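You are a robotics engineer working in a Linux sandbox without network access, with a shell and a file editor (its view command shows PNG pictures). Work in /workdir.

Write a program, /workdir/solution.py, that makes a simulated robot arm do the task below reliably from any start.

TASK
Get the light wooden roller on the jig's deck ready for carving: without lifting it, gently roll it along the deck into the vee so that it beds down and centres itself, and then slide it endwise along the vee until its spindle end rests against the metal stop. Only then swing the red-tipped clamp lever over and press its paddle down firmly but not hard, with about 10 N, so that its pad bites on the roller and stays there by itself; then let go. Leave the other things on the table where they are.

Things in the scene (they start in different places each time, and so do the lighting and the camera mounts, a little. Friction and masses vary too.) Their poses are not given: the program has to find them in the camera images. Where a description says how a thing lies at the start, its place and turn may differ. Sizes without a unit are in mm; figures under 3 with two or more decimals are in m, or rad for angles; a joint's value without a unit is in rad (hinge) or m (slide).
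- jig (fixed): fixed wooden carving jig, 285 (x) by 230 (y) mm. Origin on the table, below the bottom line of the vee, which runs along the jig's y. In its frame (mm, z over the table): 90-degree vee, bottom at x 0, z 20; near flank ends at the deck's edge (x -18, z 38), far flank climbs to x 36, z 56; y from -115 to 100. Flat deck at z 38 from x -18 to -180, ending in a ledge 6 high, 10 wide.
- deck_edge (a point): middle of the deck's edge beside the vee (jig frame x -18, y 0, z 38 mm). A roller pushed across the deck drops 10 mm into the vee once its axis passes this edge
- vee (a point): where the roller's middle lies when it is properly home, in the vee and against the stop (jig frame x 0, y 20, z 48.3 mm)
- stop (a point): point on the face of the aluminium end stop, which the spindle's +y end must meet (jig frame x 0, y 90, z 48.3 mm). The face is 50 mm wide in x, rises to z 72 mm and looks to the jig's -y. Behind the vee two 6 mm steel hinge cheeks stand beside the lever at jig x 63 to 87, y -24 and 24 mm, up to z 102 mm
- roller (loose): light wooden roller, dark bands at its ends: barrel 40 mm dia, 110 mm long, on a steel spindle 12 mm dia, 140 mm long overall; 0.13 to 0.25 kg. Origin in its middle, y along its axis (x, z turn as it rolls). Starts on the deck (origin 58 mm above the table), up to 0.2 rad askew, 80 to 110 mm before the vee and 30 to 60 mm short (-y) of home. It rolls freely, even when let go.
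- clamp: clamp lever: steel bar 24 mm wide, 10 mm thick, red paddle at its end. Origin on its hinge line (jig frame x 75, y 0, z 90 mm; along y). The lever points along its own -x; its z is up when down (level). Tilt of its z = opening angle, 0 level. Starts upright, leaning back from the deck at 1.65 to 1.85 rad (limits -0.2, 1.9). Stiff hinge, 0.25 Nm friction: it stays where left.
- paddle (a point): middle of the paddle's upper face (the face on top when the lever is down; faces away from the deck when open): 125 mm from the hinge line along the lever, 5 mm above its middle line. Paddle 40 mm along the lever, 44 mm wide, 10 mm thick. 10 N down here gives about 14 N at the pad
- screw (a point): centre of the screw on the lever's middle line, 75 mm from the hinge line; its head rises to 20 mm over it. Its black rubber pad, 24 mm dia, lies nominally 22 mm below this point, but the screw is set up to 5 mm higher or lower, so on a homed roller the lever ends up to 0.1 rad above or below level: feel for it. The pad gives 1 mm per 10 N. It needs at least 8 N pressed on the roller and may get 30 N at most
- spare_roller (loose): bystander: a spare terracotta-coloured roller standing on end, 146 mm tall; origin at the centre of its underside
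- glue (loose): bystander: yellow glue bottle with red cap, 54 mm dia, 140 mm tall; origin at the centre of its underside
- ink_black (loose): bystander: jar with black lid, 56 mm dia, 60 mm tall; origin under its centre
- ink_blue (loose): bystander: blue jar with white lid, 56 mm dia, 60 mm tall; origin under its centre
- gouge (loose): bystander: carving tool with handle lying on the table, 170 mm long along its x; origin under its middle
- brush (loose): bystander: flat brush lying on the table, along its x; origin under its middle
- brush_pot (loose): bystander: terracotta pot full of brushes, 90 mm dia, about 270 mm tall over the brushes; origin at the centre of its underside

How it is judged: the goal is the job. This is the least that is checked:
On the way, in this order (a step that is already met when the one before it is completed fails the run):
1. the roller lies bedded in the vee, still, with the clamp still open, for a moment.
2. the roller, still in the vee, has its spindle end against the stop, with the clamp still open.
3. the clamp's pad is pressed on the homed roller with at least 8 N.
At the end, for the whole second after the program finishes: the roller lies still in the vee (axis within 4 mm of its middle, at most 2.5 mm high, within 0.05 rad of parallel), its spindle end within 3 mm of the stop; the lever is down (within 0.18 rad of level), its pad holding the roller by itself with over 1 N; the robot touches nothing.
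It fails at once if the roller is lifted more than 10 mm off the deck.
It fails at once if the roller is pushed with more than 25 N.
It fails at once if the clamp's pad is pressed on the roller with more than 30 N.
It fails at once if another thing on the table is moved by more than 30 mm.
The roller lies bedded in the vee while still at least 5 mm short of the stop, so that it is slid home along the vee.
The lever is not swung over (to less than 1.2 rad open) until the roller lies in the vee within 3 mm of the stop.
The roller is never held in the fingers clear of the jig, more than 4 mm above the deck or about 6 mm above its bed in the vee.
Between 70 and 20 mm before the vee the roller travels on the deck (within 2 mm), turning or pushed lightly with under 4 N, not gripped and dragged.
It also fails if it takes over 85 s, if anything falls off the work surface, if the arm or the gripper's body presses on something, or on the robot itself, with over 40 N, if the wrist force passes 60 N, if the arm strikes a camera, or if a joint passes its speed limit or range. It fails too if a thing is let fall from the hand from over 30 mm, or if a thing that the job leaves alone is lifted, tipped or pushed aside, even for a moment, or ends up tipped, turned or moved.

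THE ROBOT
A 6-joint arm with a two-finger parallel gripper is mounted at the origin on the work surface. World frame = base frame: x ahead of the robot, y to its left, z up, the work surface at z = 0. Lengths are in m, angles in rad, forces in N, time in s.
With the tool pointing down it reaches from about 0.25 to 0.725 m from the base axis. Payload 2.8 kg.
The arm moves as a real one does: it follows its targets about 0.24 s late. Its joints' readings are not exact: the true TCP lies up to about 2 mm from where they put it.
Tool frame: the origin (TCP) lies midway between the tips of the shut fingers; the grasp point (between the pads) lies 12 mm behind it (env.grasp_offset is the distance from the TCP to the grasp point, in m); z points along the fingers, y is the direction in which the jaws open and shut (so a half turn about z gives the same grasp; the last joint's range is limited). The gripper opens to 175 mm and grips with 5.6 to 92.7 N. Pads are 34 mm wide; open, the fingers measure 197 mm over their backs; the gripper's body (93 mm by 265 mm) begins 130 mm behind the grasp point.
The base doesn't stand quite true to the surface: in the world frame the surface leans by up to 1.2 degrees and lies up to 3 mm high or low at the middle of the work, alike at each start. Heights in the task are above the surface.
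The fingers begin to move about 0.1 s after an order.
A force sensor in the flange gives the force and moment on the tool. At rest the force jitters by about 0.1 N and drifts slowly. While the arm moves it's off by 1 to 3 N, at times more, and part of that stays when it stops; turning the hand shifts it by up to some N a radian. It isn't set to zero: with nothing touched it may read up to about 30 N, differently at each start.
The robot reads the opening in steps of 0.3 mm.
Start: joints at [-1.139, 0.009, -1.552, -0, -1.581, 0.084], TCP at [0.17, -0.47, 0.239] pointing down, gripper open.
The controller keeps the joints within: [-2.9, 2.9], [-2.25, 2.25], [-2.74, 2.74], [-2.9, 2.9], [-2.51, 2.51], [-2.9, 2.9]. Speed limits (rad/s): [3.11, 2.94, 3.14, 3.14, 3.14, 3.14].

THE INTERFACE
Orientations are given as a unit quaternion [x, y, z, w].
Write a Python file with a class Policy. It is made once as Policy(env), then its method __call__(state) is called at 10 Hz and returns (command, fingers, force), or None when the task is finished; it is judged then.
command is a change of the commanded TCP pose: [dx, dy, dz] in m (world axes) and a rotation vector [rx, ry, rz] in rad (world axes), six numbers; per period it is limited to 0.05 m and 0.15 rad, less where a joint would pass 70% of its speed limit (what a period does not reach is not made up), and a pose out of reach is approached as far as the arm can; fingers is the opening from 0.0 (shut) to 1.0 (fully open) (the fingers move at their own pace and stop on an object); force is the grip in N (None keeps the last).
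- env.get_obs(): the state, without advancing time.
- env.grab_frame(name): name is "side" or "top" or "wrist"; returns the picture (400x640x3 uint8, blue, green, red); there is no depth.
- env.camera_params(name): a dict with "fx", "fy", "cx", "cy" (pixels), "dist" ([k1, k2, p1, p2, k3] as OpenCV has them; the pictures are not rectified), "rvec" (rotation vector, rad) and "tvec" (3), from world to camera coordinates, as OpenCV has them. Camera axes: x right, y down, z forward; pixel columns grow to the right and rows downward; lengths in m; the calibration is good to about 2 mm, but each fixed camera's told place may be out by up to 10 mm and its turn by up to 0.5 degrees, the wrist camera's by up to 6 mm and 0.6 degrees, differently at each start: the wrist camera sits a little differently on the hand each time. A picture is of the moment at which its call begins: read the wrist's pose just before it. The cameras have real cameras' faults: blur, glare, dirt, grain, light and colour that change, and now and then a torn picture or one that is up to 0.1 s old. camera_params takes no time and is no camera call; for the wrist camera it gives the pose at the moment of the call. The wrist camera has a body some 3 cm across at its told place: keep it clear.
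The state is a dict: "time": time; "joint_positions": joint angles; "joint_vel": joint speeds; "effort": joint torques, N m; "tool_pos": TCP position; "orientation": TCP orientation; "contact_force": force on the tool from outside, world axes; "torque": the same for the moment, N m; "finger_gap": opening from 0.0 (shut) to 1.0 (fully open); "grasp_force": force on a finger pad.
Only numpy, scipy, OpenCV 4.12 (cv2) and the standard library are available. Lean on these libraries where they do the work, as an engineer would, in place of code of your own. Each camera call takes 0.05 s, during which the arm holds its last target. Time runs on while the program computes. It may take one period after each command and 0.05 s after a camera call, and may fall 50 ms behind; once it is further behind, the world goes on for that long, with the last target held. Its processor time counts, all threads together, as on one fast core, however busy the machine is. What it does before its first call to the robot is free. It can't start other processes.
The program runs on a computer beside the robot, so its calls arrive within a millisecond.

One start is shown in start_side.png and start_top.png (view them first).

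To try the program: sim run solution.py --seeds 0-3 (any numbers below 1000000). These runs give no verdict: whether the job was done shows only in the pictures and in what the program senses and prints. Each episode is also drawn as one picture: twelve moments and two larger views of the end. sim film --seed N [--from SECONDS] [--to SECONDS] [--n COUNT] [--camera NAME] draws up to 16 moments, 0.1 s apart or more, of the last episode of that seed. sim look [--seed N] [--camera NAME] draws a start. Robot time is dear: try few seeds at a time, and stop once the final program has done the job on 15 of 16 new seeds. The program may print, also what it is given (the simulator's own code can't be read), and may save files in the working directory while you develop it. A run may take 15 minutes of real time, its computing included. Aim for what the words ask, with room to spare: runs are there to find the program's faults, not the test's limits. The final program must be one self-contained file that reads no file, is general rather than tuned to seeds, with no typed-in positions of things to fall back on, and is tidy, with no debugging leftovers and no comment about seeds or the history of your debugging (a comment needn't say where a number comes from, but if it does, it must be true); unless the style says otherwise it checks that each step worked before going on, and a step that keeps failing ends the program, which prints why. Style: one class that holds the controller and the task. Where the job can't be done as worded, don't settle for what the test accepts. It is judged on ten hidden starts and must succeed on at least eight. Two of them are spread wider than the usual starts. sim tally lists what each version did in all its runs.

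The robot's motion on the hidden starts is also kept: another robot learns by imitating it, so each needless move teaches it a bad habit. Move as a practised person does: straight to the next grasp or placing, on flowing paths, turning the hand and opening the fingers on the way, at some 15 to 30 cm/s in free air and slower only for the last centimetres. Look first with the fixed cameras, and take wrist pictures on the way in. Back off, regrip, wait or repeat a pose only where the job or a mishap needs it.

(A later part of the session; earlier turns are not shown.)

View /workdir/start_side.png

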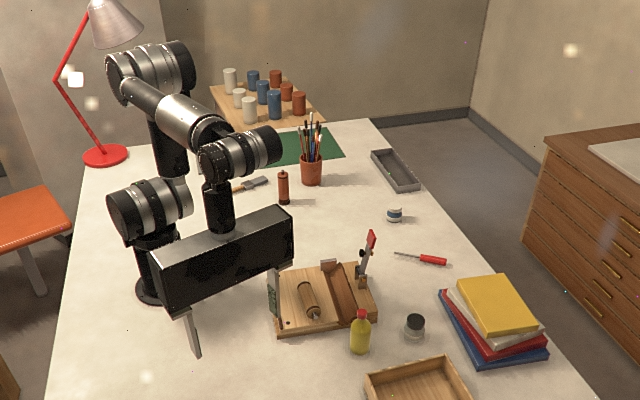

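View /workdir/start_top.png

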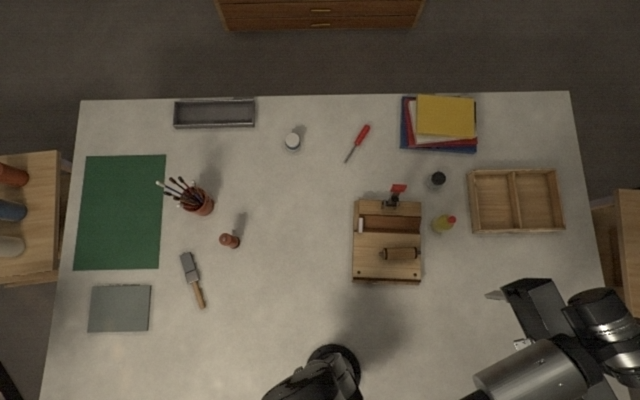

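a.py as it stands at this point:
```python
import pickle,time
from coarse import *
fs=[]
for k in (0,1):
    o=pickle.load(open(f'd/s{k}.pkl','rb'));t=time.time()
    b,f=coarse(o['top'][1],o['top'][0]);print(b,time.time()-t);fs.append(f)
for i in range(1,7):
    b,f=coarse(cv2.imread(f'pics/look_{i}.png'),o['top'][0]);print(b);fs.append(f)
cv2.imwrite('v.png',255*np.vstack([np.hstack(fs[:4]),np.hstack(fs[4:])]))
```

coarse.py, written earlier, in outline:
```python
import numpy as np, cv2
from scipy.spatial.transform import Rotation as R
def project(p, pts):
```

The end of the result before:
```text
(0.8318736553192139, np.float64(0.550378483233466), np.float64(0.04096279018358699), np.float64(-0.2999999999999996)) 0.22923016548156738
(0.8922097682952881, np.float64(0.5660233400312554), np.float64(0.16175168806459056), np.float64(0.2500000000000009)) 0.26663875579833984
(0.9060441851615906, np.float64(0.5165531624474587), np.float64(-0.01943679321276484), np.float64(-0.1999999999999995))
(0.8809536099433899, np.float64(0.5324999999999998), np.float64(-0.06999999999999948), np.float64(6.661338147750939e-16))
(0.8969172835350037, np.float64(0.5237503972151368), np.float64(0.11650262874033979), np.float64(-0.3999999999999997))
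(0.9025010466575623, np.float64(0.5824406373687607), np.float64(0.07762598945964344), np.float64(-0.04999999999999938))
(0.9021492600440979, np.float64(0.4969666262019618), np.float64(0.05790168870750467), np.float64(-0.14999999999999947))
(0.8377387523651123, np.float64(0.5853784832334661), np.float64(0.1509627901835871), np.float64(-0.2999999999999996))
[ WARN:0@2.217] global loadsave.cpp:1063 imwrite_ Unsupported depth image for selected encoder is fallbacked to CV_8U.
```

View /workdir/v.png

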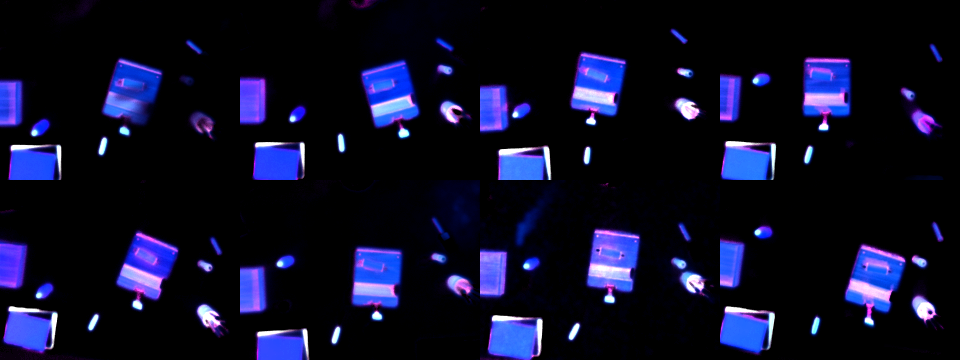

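```bash
cd /workdir; sim run probe.py --seeds 0-2; cat > a.py <<'E'
import pickle,cv2,numpy as np
L,F=pickle.load(open('d/f3.pkl','rb'))
im=[f[3] for f in F if f[0]=='wrist'][1:]
cv2.imwrite('v.png',cv2.resize(np.vstack([np.hstack(im[:2]),np.hstack(im[2:])]),None,fx=1.5,fy=1.5,interpolation=cv2.INTER_CUBIC))
np.set_printoptions(precision=4,suppress=True,linewidth=200)
for st,p in L[1:]: print(round(st['time'],2),p,st['tool_pos'],st['contact_force'].round(1),round(st['finger_gap'],2))
print(st['joint_positions'])
E
python3 a.py
```

View /workdir/v.png

```text
seed 0: ran (9.82 s, 0.12 s of it while the program computed)
  peaks (forces smoothed over 0.04 s; joint_speed as a share of its limit): {'wrist_N': 1.05, 'joint_speed': 0.31}
  printed:
    0.8318736553192139 0.550378483233466 0.04096279018358699 -0.2999999999999996
seed 1: ran (9.77 s, 0.07 s of it while the program computed)
  peaks (forces smoothed over 0.04 s; joint_speed as a share of its limit): {'wrist_N': 1.05, 'joint_speed': 0.33}
  printed:
    0.8922097682952881 0.5660233400312554 0.16175168806459056 0.2500000000000009
seed 2: ran (9.81 s, 0.11 s of it while the program computed)
  peaks (forces smoothed over 0.04 s; joint_speed as a share of its limit): {'wrist_N': 1.06, 'joint_speed': 0.25}
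  printed:
    0.905841588973999 0.5260233400312554 -0.03675168806458928 -0.24999999999999956
seed 0 drawn, picture: /workdir/pics/film_5_0.png
seed 1 drawn, picture: /workdir/pics/film_5_1.png
seed 2 drawn, picture: /workdir/pics/film_5_2.png
3 run
0.32 [ 0.1716 -0.4671  0.2379] [ 0.1703 -0.4697  0.2379] [  2.  -13.1  -6. ] 1.0
0.42 [ 0.1752 -0.4594  0.2379] [ 0.1704 -0.4695  0.2386] [  1.9 -13.3  -5.8] 1.0
0.52 [ 0.1809 -0.4472  0.238 ] [ 0.1719 -0.4661  0.2387] [  0.9 -13.3  -5.4] 1.0
0.62 [ 0.1887 -0.4308  0.2381] [ 0.1755 -0.4587  0.2385] [  1.1 -13.3  -6.4] 1.0
0.72 [ 0.1981 -0.4107  0.2381] [ 0.1813 -0.4477  0.2386] [  2.3 -13.9  -7.7] 1.0
0.82 [ 0.2091 -0.3873  0.2382] [ 0.1891 -0.4331  0.2389] [  1.8 -13.   -6.8] 1.0
0.92 [ 0.2215 -0.3611  0.2383] [ 0.1983 -0.4145  0.2393] [  1.3 -13.1  -6.7] 1.0
1.02 [ 0.2349 -0.3325  0.2384] [ 0.2091 -0.3927  0.2396] [  2.7 -14.1  -5. ] 1.0
1.12 [ 0.2493 -0.302   0.2385] [ 0.2212 -0.368   0.2399] [  1.5 -13.3  -6.6] 1.0
1.22 [ 0.2645 -0.2699  0.2386] [ 0.2346 -0.3407  0.2402] [  2.9 -12.   -6.4] 1.0
1.32 [ 0.2801 -0.2367  0.2388] [ 0.249  -0.3114  0.2404] [  3.4 -12.1  -4. ] 1.0
1.42 [ 0.296  -0.2029  0.2389] [ 0.2642 -0.2804  0.2405] [  5.1 -11.4  -6.2] 1.0
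1.52 [ 0.3121 -0.1688  0.239 ] [ 0.2798 -0.2483  0.2406] [  4.1 -11.9  -5.3] 1.0
1.62 [ 0.328  -0.135   0.2391] [ 0.2958 -0.2154  0.2406] [ 2.3 -7.4 -8. ] 1.0
1.72 [ 0.3436 -0.1018  0.2393] [ 0.3117 -0.1821  0.2407] [  3.  -10.3  -6.6] 1.0
1.82 [ 0.3588 -0.0697  0.2394] [ 0.3274 -0.1489  0.2407] [ 5.9 -7.5 -4.2] 1.0
1.92 [ 0.3732 -0.0392  0.2395] [ 0.341  -0.1158  0.2403] [ 4.7 -8.1 -4.8] 1.0
2.02 [ 0.3866 -0.0106  0.2396] [ 0.354  -0.0838  0.2405] [ 3.5 -7.9 -6.7] 1.0
2.12 [0.399  0.0156 0.2397] [ 0.368  -0.0534  0.2408] [ 3.6 -6.4 -6.7] 1.0
2.22 [0.41   0.039  0.2398] [ 0.3811 -0.0246  0.2409] [ 6.  -6.6 -7.7] 1.0
2.32 [0.4194 0.0591 0.2399] [0.393  0.002  0.2411] [ 6.1 -5.8 -5. ] 1.0
2.42 [0.4272 0.0755 0.2399] [0.4037 0.0261 0.2412] [ 4.4 -7.4 -4.9] 1.0
2.52 [0.4329 0.0877 0.24  ] [0.413  0.0471 0.2412] [ 3.7 -5.1 -4.1] 1.0
2.62 [0.4365 0.0954 0.24  ] [0.4207 0.0646 0.2411] [ 5.  -4.9 -4. ] 1.0
2.72 [0.4378 0.098  0.24  ] [0.4269 0.0781 0.2411] [ 4.2 -5.9 -5.3] 1.0
2.82 [0.4378 0.098  0.24  ] [0.4318 0.0872 0.241 ] [ 3.3 -5.4 -4.9] 1.0
2.92 [0.4378 0.098  0.24  ] [0.4346 0.0923 0.2407] [ 3.3 -5.4 -6. ] 1.0
3.02 [0.4378 0.098  0.24  ] [0.4361 0.0947 0.2407] [ 3.6 -5.4 -6.2] 1.0
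3.12 [0.4378 0.098  0.24  ] [0.4369 0.096  0.2407] [ 3.8 -5.6 -5.8] 1.0
3.22 [0.4378 0.098  0.24  ] [0.4374 0.0967 0.2408] [ 3.8 -5.4 -5.9] 1.0
3.32 [0.4378 0.098  0.24  ] [0.4376 0.0971 0.2407] [ 3.4 -5.4 -6. ] 1.0
3.42 [0.4378 0.098  0.24  ] [0.4377 0.0974 0.2407] [ 3.7 -5.2 -5.7] 1.0
3.57 [0.4374 0.0979 0.237 ] [0.4379 0.0977 0.2406] [ 3.2 -5.6 -6.5] 1.0
3.67 [0.4363 0.0977 0.2291] [0.4388 0.098  0.2405] [ 3.2 -5.2 -5.3] 0.91
3.77 [0.4347 0.0973 0.2179] [0.4387 0.0981 0.2364] [ 3.9 -4.7 -5.6] 0.77
3.87 [0.433  0.0968 0.205 ] [0.437  0.0976 0.228 ] [ 3.3 -5.3 -6.4] 0.63
3.97 [0.4312 0.0964 0.1921] [0.4353 0.0971 0.2183] [ 3.2 -5.1 -7.4] 0.49
4.07 [0.4296 0.096  0.1809] [0.4336 0.0967 0.2076] [ 4.  -4.4 -5.4] 0.41
4.17 [0.4285 0.0957 0.173 ] [0.4319 0.0963 0.1966] [ 3.2 -5.3 -6. ] 0.4
4.27 [0.4281 0.0956 0.17  ] [0.4304 0.0959 0.1866] [ 4.3 -5.7 -6. ] 0.4
4.37 [0.4281 0.0956 0.17  ] [0.4292 0.0956 0.1792] [ 4.  -5.7 -5.2] 0.4
4.47 [0.4281 0.0956 0.17  ] [0.4287 0.0955 0.175 ] [ 3.6 -5.3 -6.4] 0.4
4.57 [0.4281 0.0956 0.17  ] [0.4286 0.0954 0.1729] [ 3.9 -5.3 -5.9] 0.4
4.67 [0.4281 0.0956 0.17  ] [0.4285 0.0954 0.1719] [ 3.6 -5.8 -5.9] 0.4
4.77 [0.4281 0.0956 0.17  ] [0.4284 0.0954 0.1713] [ 3.6 -5.  -5.9] 0.4
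4.87 [0.4281 0.0956 0.17  ] [0.4284 0.0952 0.171 ] [ 3.9 -5.5 -5.7] 0.4
4.97 [0.4281 0.0956 0.17  ] [0.4283 0.0952 0.1708] [ 3.4 -5.6 -5.8] 0.4
5.12 [0.4277 0.0955 0.167 ] [0.4283 0.0952 0.1706] [ 3.8 -5.4 -5.2] 0.4
5.22 [0.4266 0.0952 0.1591] [0.4283 0.0952 0.1694] [ 3.7 -5.  -5. ] 0.4
5.32 [0.425  0.0948 0.1479] [0.4279 0.0951 0.1657] [ 3.3 -5.5 -4.4] 0.4
5.42 [0.4233 0.0943 0.135 ] [0.4269 0.0948 0.1588] [ 3.8 -5.7 -6.1] 0.4
5.52 [0.4215 0.0939 0.1221] [0.4255 0.0945 0.1494] [ 3.6 -5.3 -4.5] 0.4
5.62 [0.4199 0.0935 0.1109] [0.4241 0.0942 0.1388] [ 3.2 -4.5 -5.9] 0.4
5.72 [0.4188 0.0932 0.103 ] [0.4227 0.0938 0.128 ] [ 2.8 -5.4 -6.9] 0.4
5.82 [0.4184 0.0931 0.1   ] [0.4211 0.0934 0.1177] [ 3.  -5.3 -7. ] 0.4
5.92 [0.4184 0.0931 0.1   ] [0.4198 0.093  0.1097] [ 2.8 -5.  -6.9] 0.4
6.02 [0.4184 0.0931 0.1   ] [0.4191 0.0929 0.1052] [ 3.4 -4.9 -6.3] 0.4
6.12 [0.4184 0.0931 0.1   ] [0.419  0.0928 0.1031] [ 3.7 -5.  -5.9] 0.4
6.22 [0.4184 0.0931 0.1   ] [0.4189 0.0928 0.102 ] [ 3.4 -5.1 -5.6] 0.4
6.32 [0.4184 0.0931 0.1   ] [0.4188 0.0928 0.1014] [ 3.1 -5.4 -6.2] 0.4
6.42 [0.4184 0.0931 0.1   ] [0.4187 0.0928 0.101 ] [ 3.4 -5.3 -5.7] 0.4
6.52 [0.4184 0.0931 0.1   ] [0.4187 0.0928 0.1009] [ 3.2 -5.5 -5.7] 0.4
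6.77 [0.4211 0.0938 0.1003] [0.4186 0.0927 0.1006] [ 3.5 -5.4 -5.3] 0.4
6.87 [0.4285 0.0957 0.101 ] [0.4183 0.0926 0.0996] [ 3.2 -5.2 -6.4] 0.31
6.97 [0.4393 0.0984 0.1022] [0.4214 0.0937 0.0999] [ 2.1 -5.2 -5.4] 0.17
7.07 [0.4525 0.1018 0.1035] [0.4287 0.096  0.1014] [ 3.3 -6.3 -6.1] 0.04
7.17 [0.4669 0.1055 0.105 ] [0.4386 0.0992 0.1028] [ 2.3 -4.4 -6.3] 0.01
7.27 [0.4812 0.1091 0.1065] [0.4505 0.1025 0.104 ] [ 3.1 -6.7 -6.3] 0.0
7.37 [0.4944 0.1125 0.1078] [0.4641 0.1061 0.1053] [ 2.  -6.  -5.1] 0.0
7.47 [0.5052 0.1153 0.109 ] [0.4781 0.1097 0.1065] [ 4.4 -6.2 -4.5] 0.0
7.57 [0.5126 0.1171 0.1097] [0.4905 0.1129 0.1075] [ 2.8 -5.9 -6.2] 0.0
7.67 [0.5153 0.1178 0.11  ] [0.5009 0.1156 0.1083] [ 3.9 -6.9 -6. ] 0.0
7.77 [0.5153 0.1178 0.11  ] [0.5077 0.117  0.1088] [ 4.  -5.9 -5.1] 0.0
7.87 [0.5153 0.1178 0.11  ] [0.5115 0.1174 0.1095] [ 3.3 -5.3 -6. ] 0.0
7.97 [0.5153 0.1178 0.11  ] [0.5135 0.1175 0.1102] [ 4.1 -5.5 -5.8] 0.0
8.07 [0.5153 0.1178 0.11  ] [0.5145 0.1175 0.1106] [ 3.3 -5.  -6. ] 0.0
8.17 [0.5153 0.1178 0.11  ] [0.515  0.1175 0.1108] [ 3.6 -5.4 -5.9] 0.0
8.27 [0.5153 0.1178 0.11  ] [0.5152 0.1174 0.1108] [ 3.4 -5.5 -6.2] 0.0
8.37 [0.5153 0.1178 0.11  ] [0.5153 0.1174 0.1107] [ 3.1 -5.5 -5.5] 0.0
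[ 0.3033  0.1303 -1.6849 -0.0002 -1.3248  0.0534]
```

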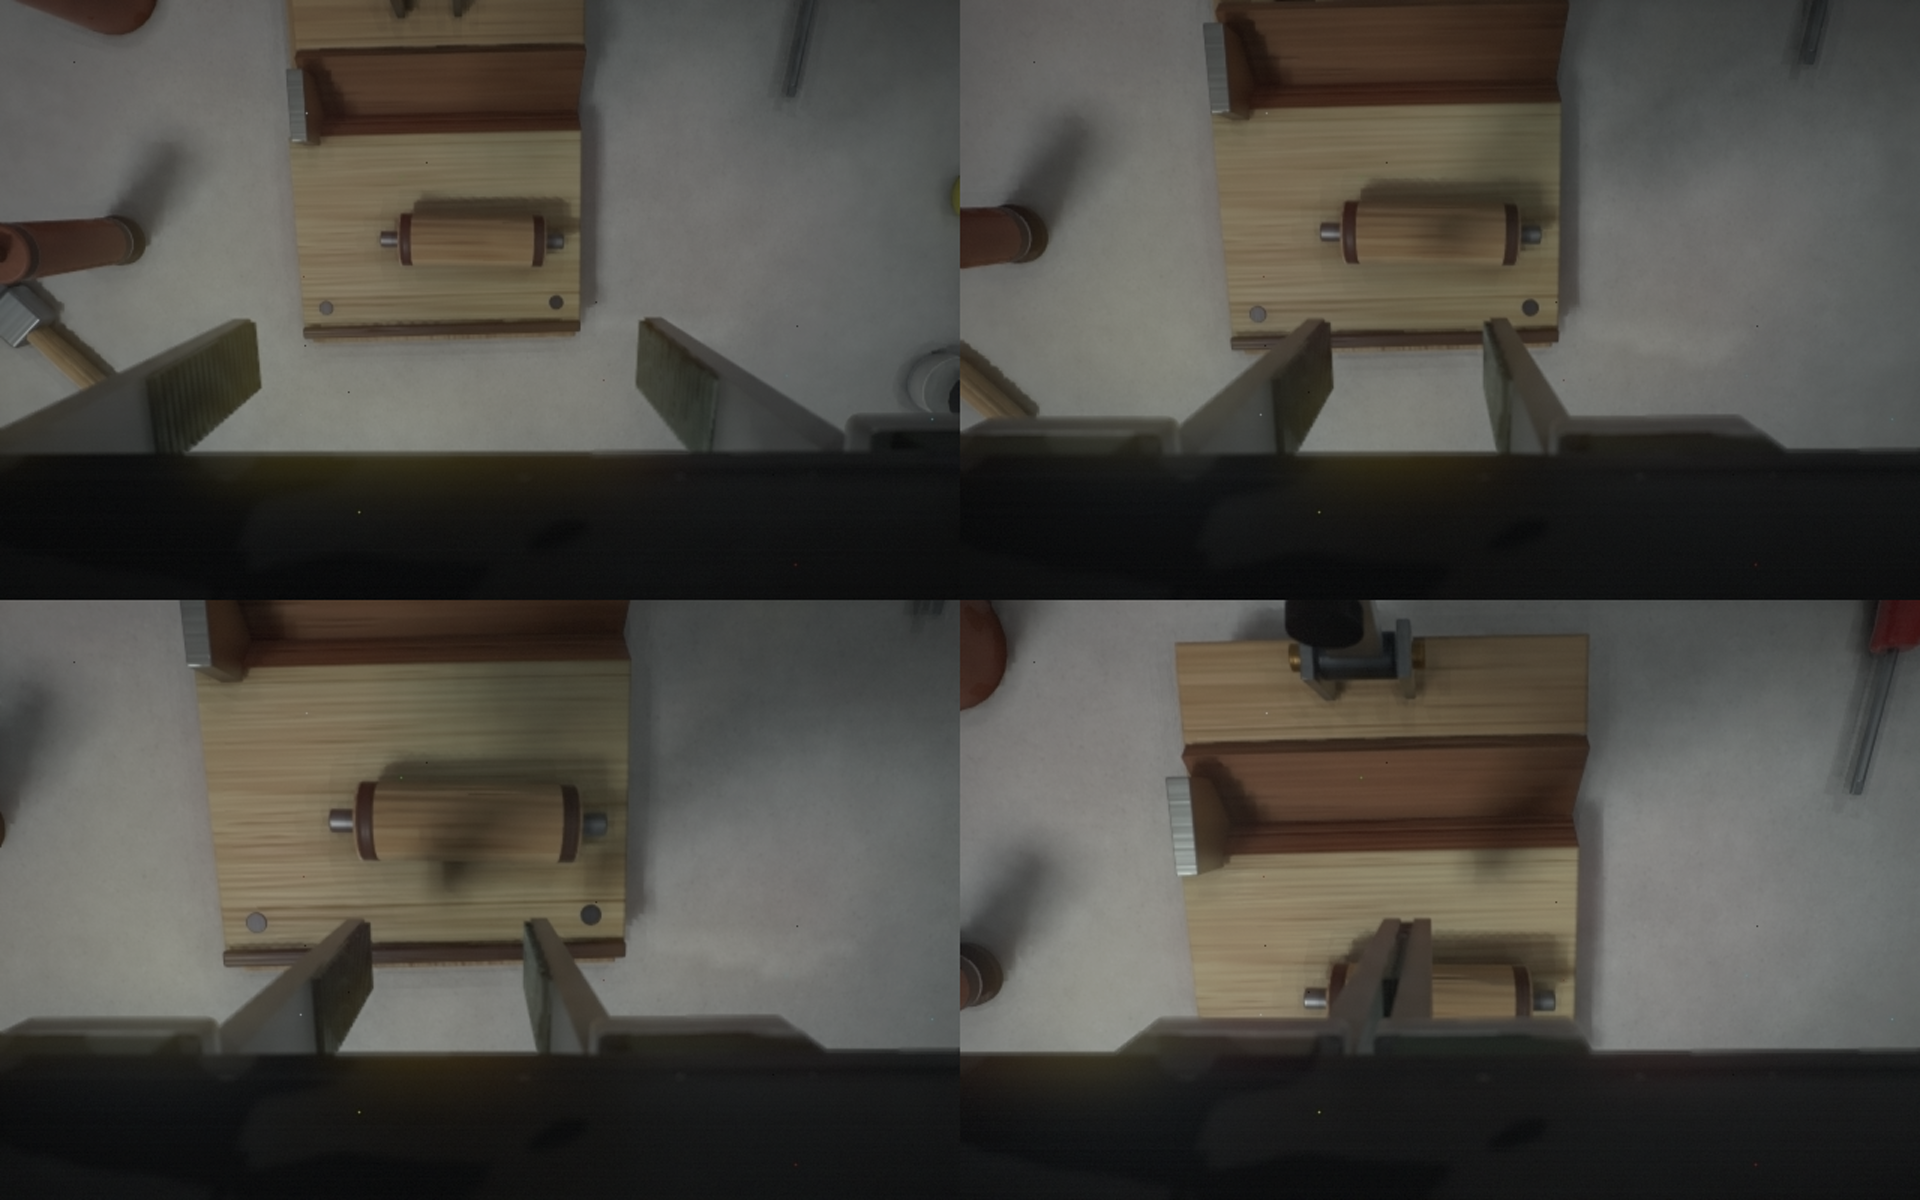

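```bash
cd /workdir; cat > a.py <<'E'
import pickle,cv2,numpy as np
from coarse import *
rows=[];z=[]
for k in (2,3,4):
    L,F=pickle.load(open(f'd/f{k}.pkl','rb'))
    W=[f for f in F if f[0]=='wrist']
    rows.append(np.hstack([W[i][3] for i in (1,3,4)]))
    f=W[0]; st=f[1]; Rt=R.from_quat(st['orientation'])
    im=cv2.resize(f[3],None,fx=3,fy=3,interpolation=cv2.INTER_CUBIC)
    im=(255*(im/255.)**0.6).astype(np.uint8)
    for sx in (-.017,.017):
      for y in (-.0985,-.0875,.0875,.0985):
        for zz in (0,-.05):
          u=project(f[2],Rt.apply([sx,y,zz])+st['tool_pos'])*3+1
          cv2.circle(im,tuple(int(v) for v in u),2,(0,0,255),-1)
    z.append(im[570:960])
cv2.imwrite('v.png',np.vstack(rows));cv2.imwrite('v0.png',np.vstack(z))
E
python3 a.py
```

View /workdir/v.png

View /workdir/v0.png

View /workdir/pics/film_5_1.png

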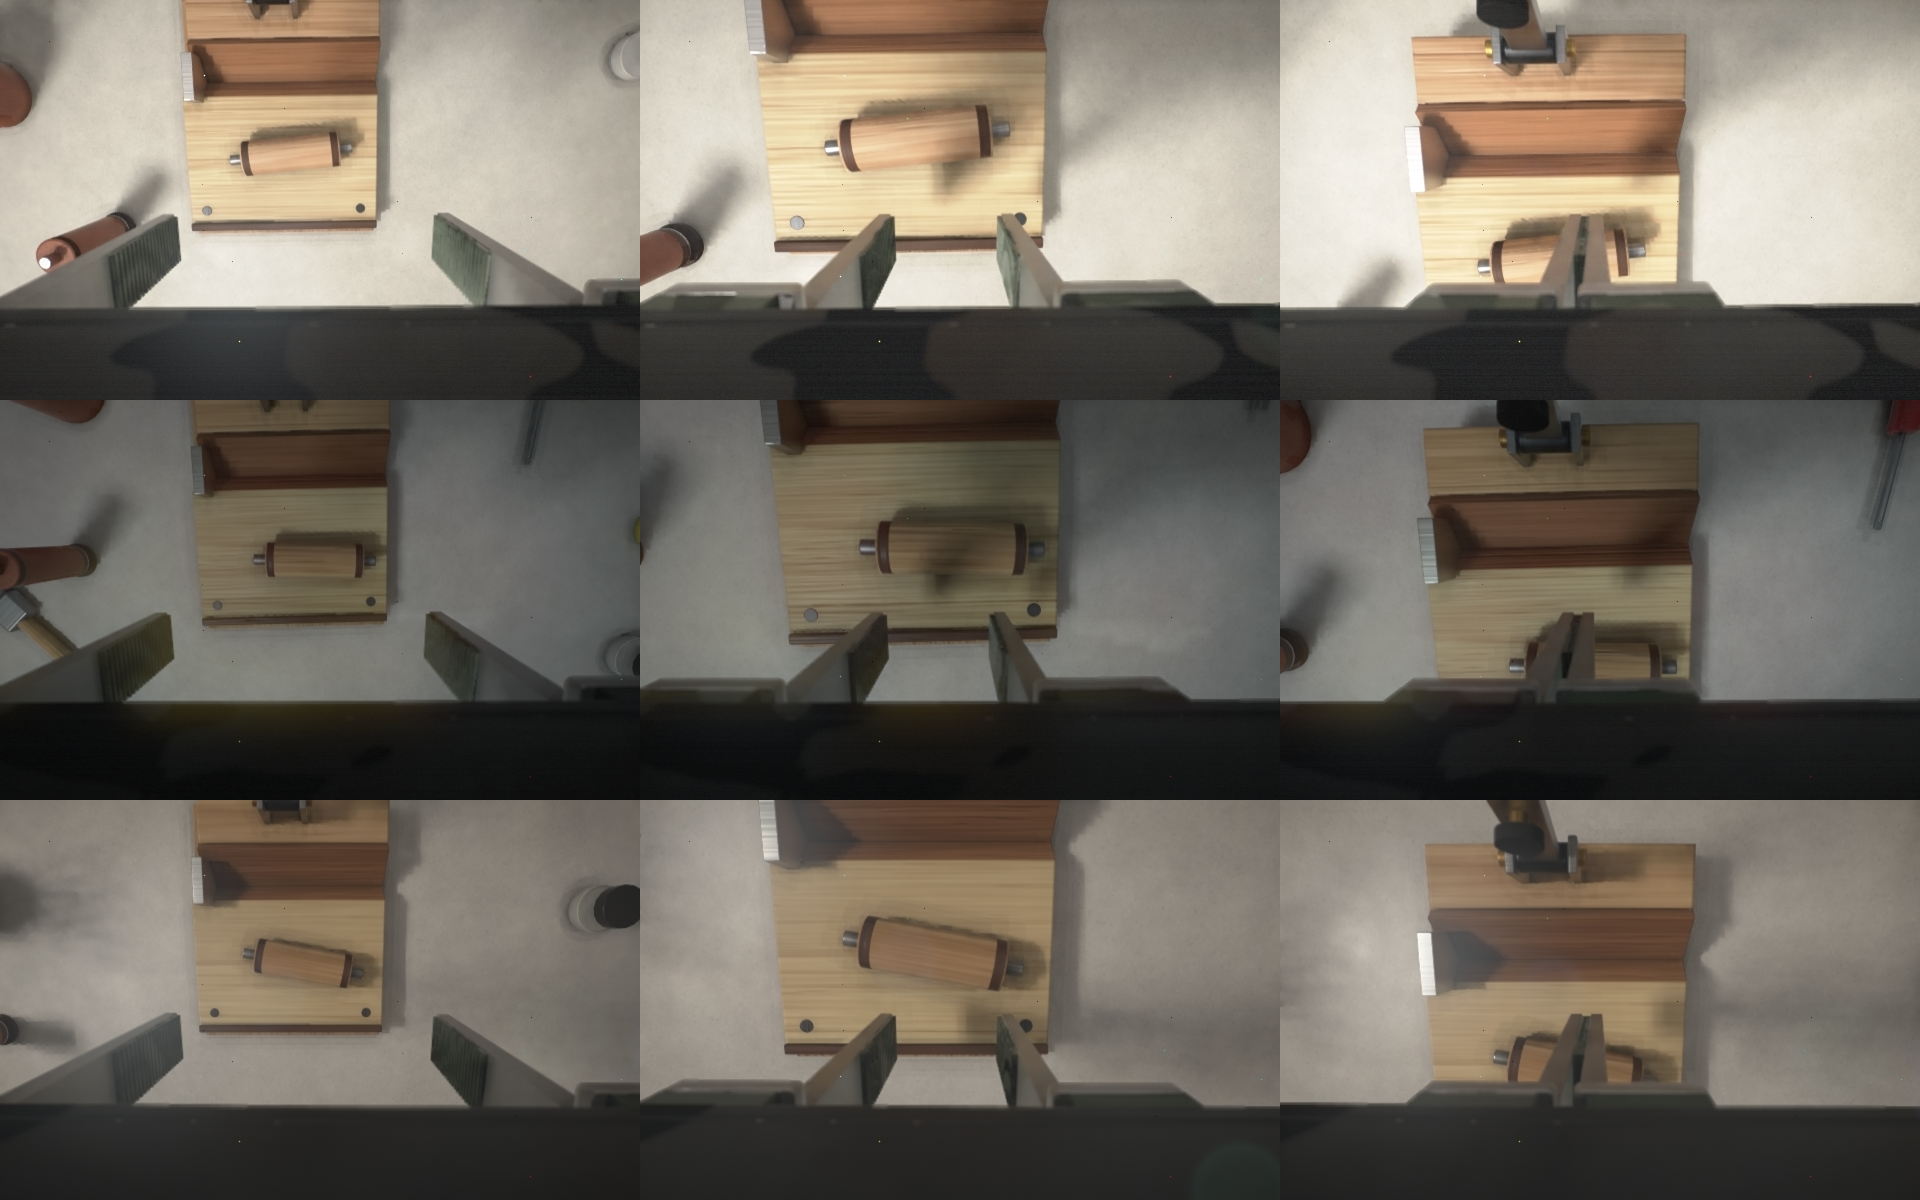

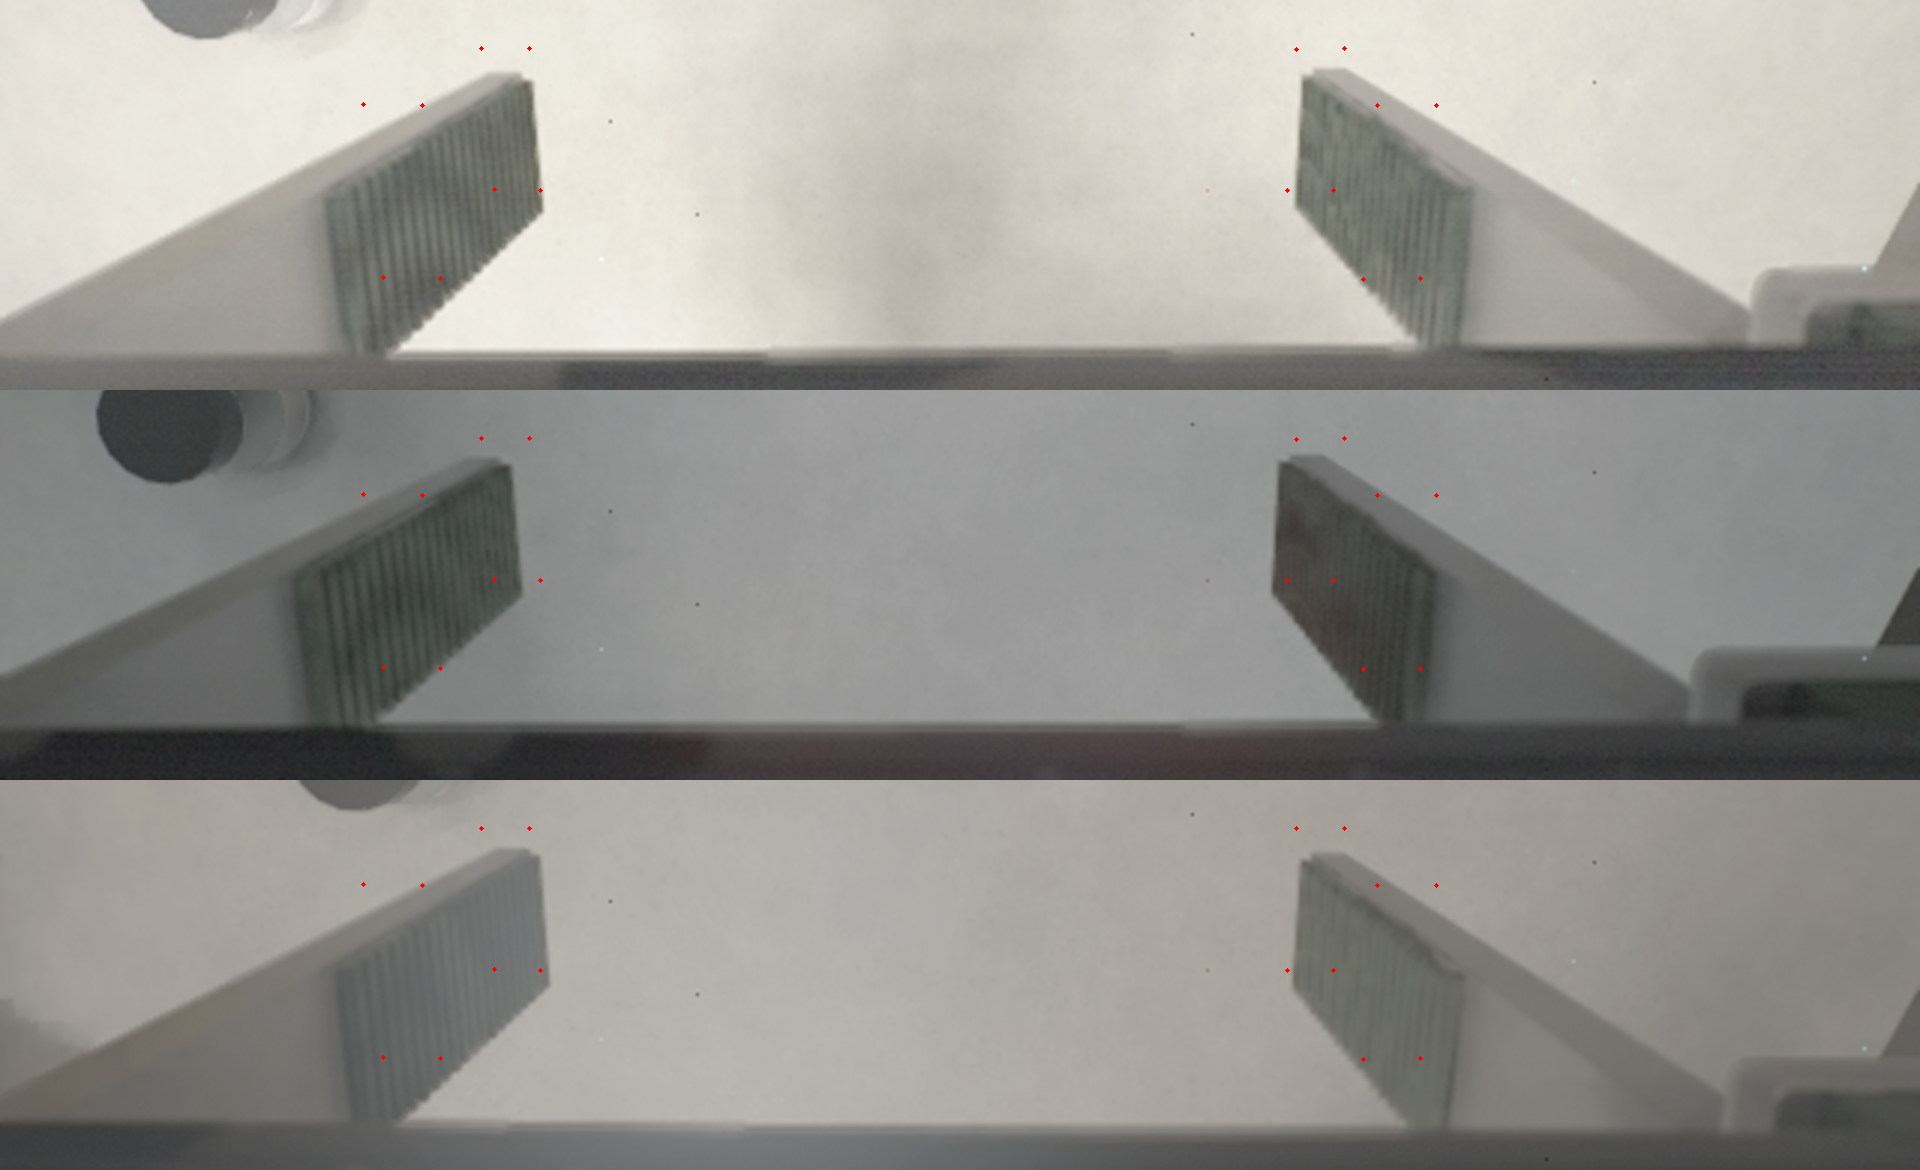

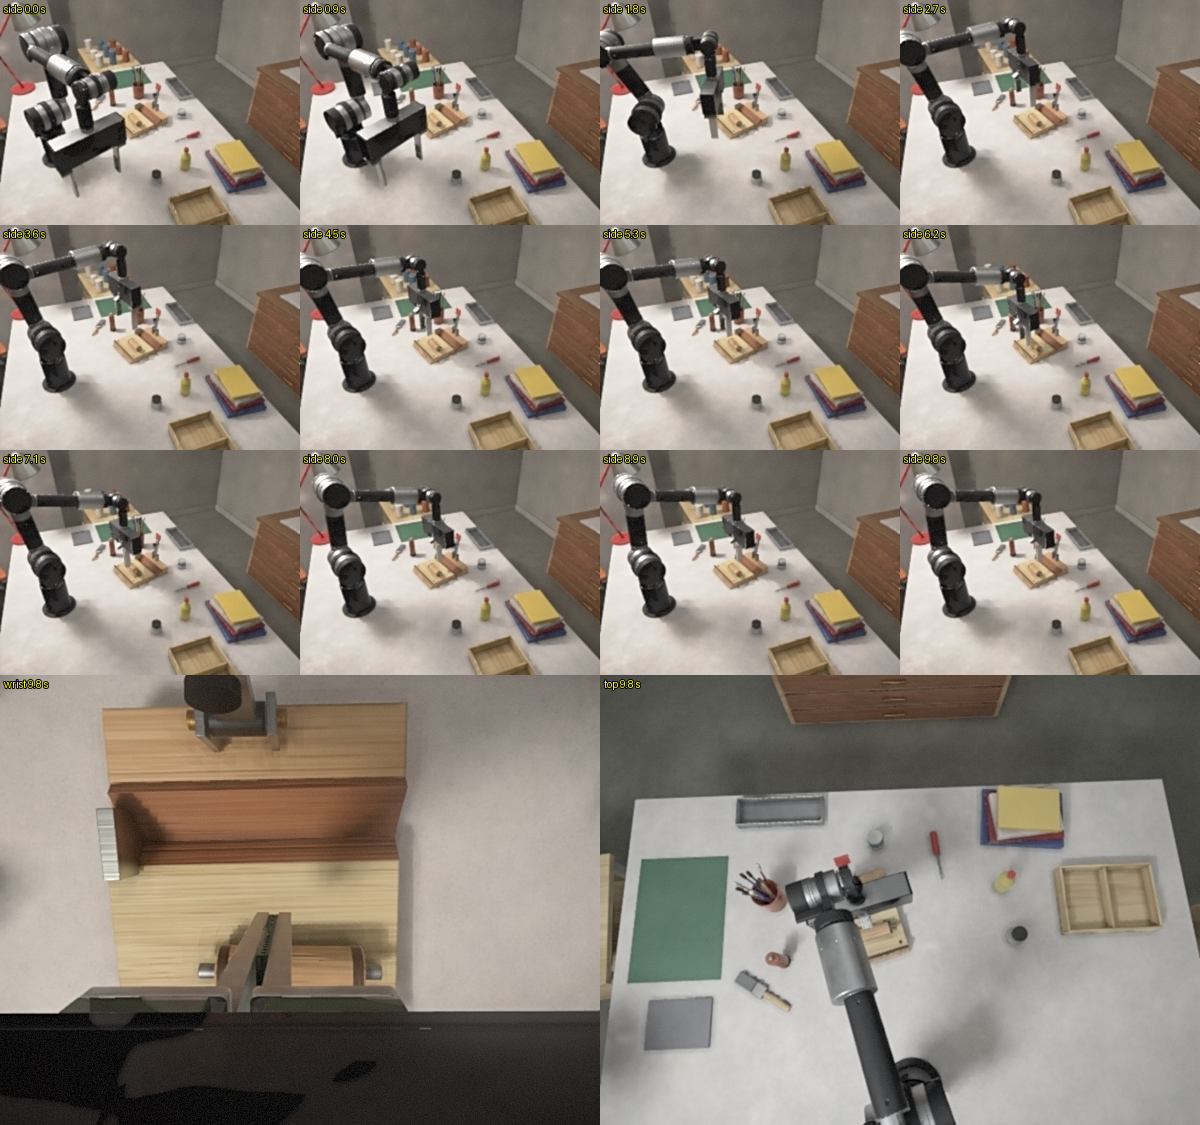

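```bash
cd /workdir; cat > a.py <<'E'
import pickle,cv2,numpy as np
from scipy.spatial.transform import Rotation as R
np.set_printoptions(precision=4,suppress=True,linewidth=200)
Q=[];P=[]
for k in (2,3,4):
    L,F=pickle.load(open(f'd/f{k}.pkl','rb'))
    Q+=[s['joint_positions'] for s,_ in L];P+=[s['tool_pos'] for s,_ in L]
Q=np.array(Q);P=np.array(P)
r=P[:,0]*np.cos(Q[:,0])+P[:,1]*np.sin(Q[:,0]); t=-P[:,0]*np.sin(Q[:,0])+P[:,1]*np.cos(Q[:,0]);print(t.min(),t.max())
a=Q[:,1];b=Q[:,1]-Q[:,2];c=b-Q[:,4];print(c.min(),c.max())
o=np.ones_like(a);z=0*a
A=np.r_[np.c_[np.sin(a),np.sin(b),np.cos(b),z],np.c_[np.cos(a),np.cos(b),-np.sin(b),o]]
x,res,_,_=np.linalg.lstsq(A,np.r_[r,P[:,2]],rcond=None);print(x,np.sqrt(res/len(A)))
A=np.r_[np.c_[np.sin(a),np.sin(b),np.cos(b),z,np.sin(c)],np.c_[np.cos(a),np.cos(b),-np.sin(b),o,np.cos(c)]]
x,res,_,_=np.linalg.lstsq(A,np.r_[r,P[:,2]],rcond=None);print(x,np.sqrt(res/len(A)))
E
python3 a.py
cat > vis.py <<'E'
import numpy as np, cv2, pickle
from scipy.spatial.transform import Rotation as R
from scipy.optimize import least_squares
from coarse import project, coarse
np.set_printoptions(precision=4,suppress=True,linewidth=200)
L,F=pickle.load(open('d/f2.pkl','rb'))
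W=[f for f in F if f[0]=='wrist']
cv2.imwrite('v.png',cv2.resize(W[4][3][:290,100:440],None,fx=4,fy=4,interpolation=cv2.INTER_CUBIC))
cv2.imwrite('v0.png',cv2.resize(W[3][3][:290,100:440],None,fx=4,fy=4,interpolation=cv2.INTER_CUBIC))
E
python3 vis.py
```

View /workdir/v.png

View /workdir/v0.png

```text
-0.04213822531054147 -0.04170483276019921
3.1355207869999564 3.1434922791415767
[ 0.3506  0.4958  0.0002 -0.1169] [0.0005]
[ 0.3514  0.4953 -0.      0.2898  0.4076] [0.]
```

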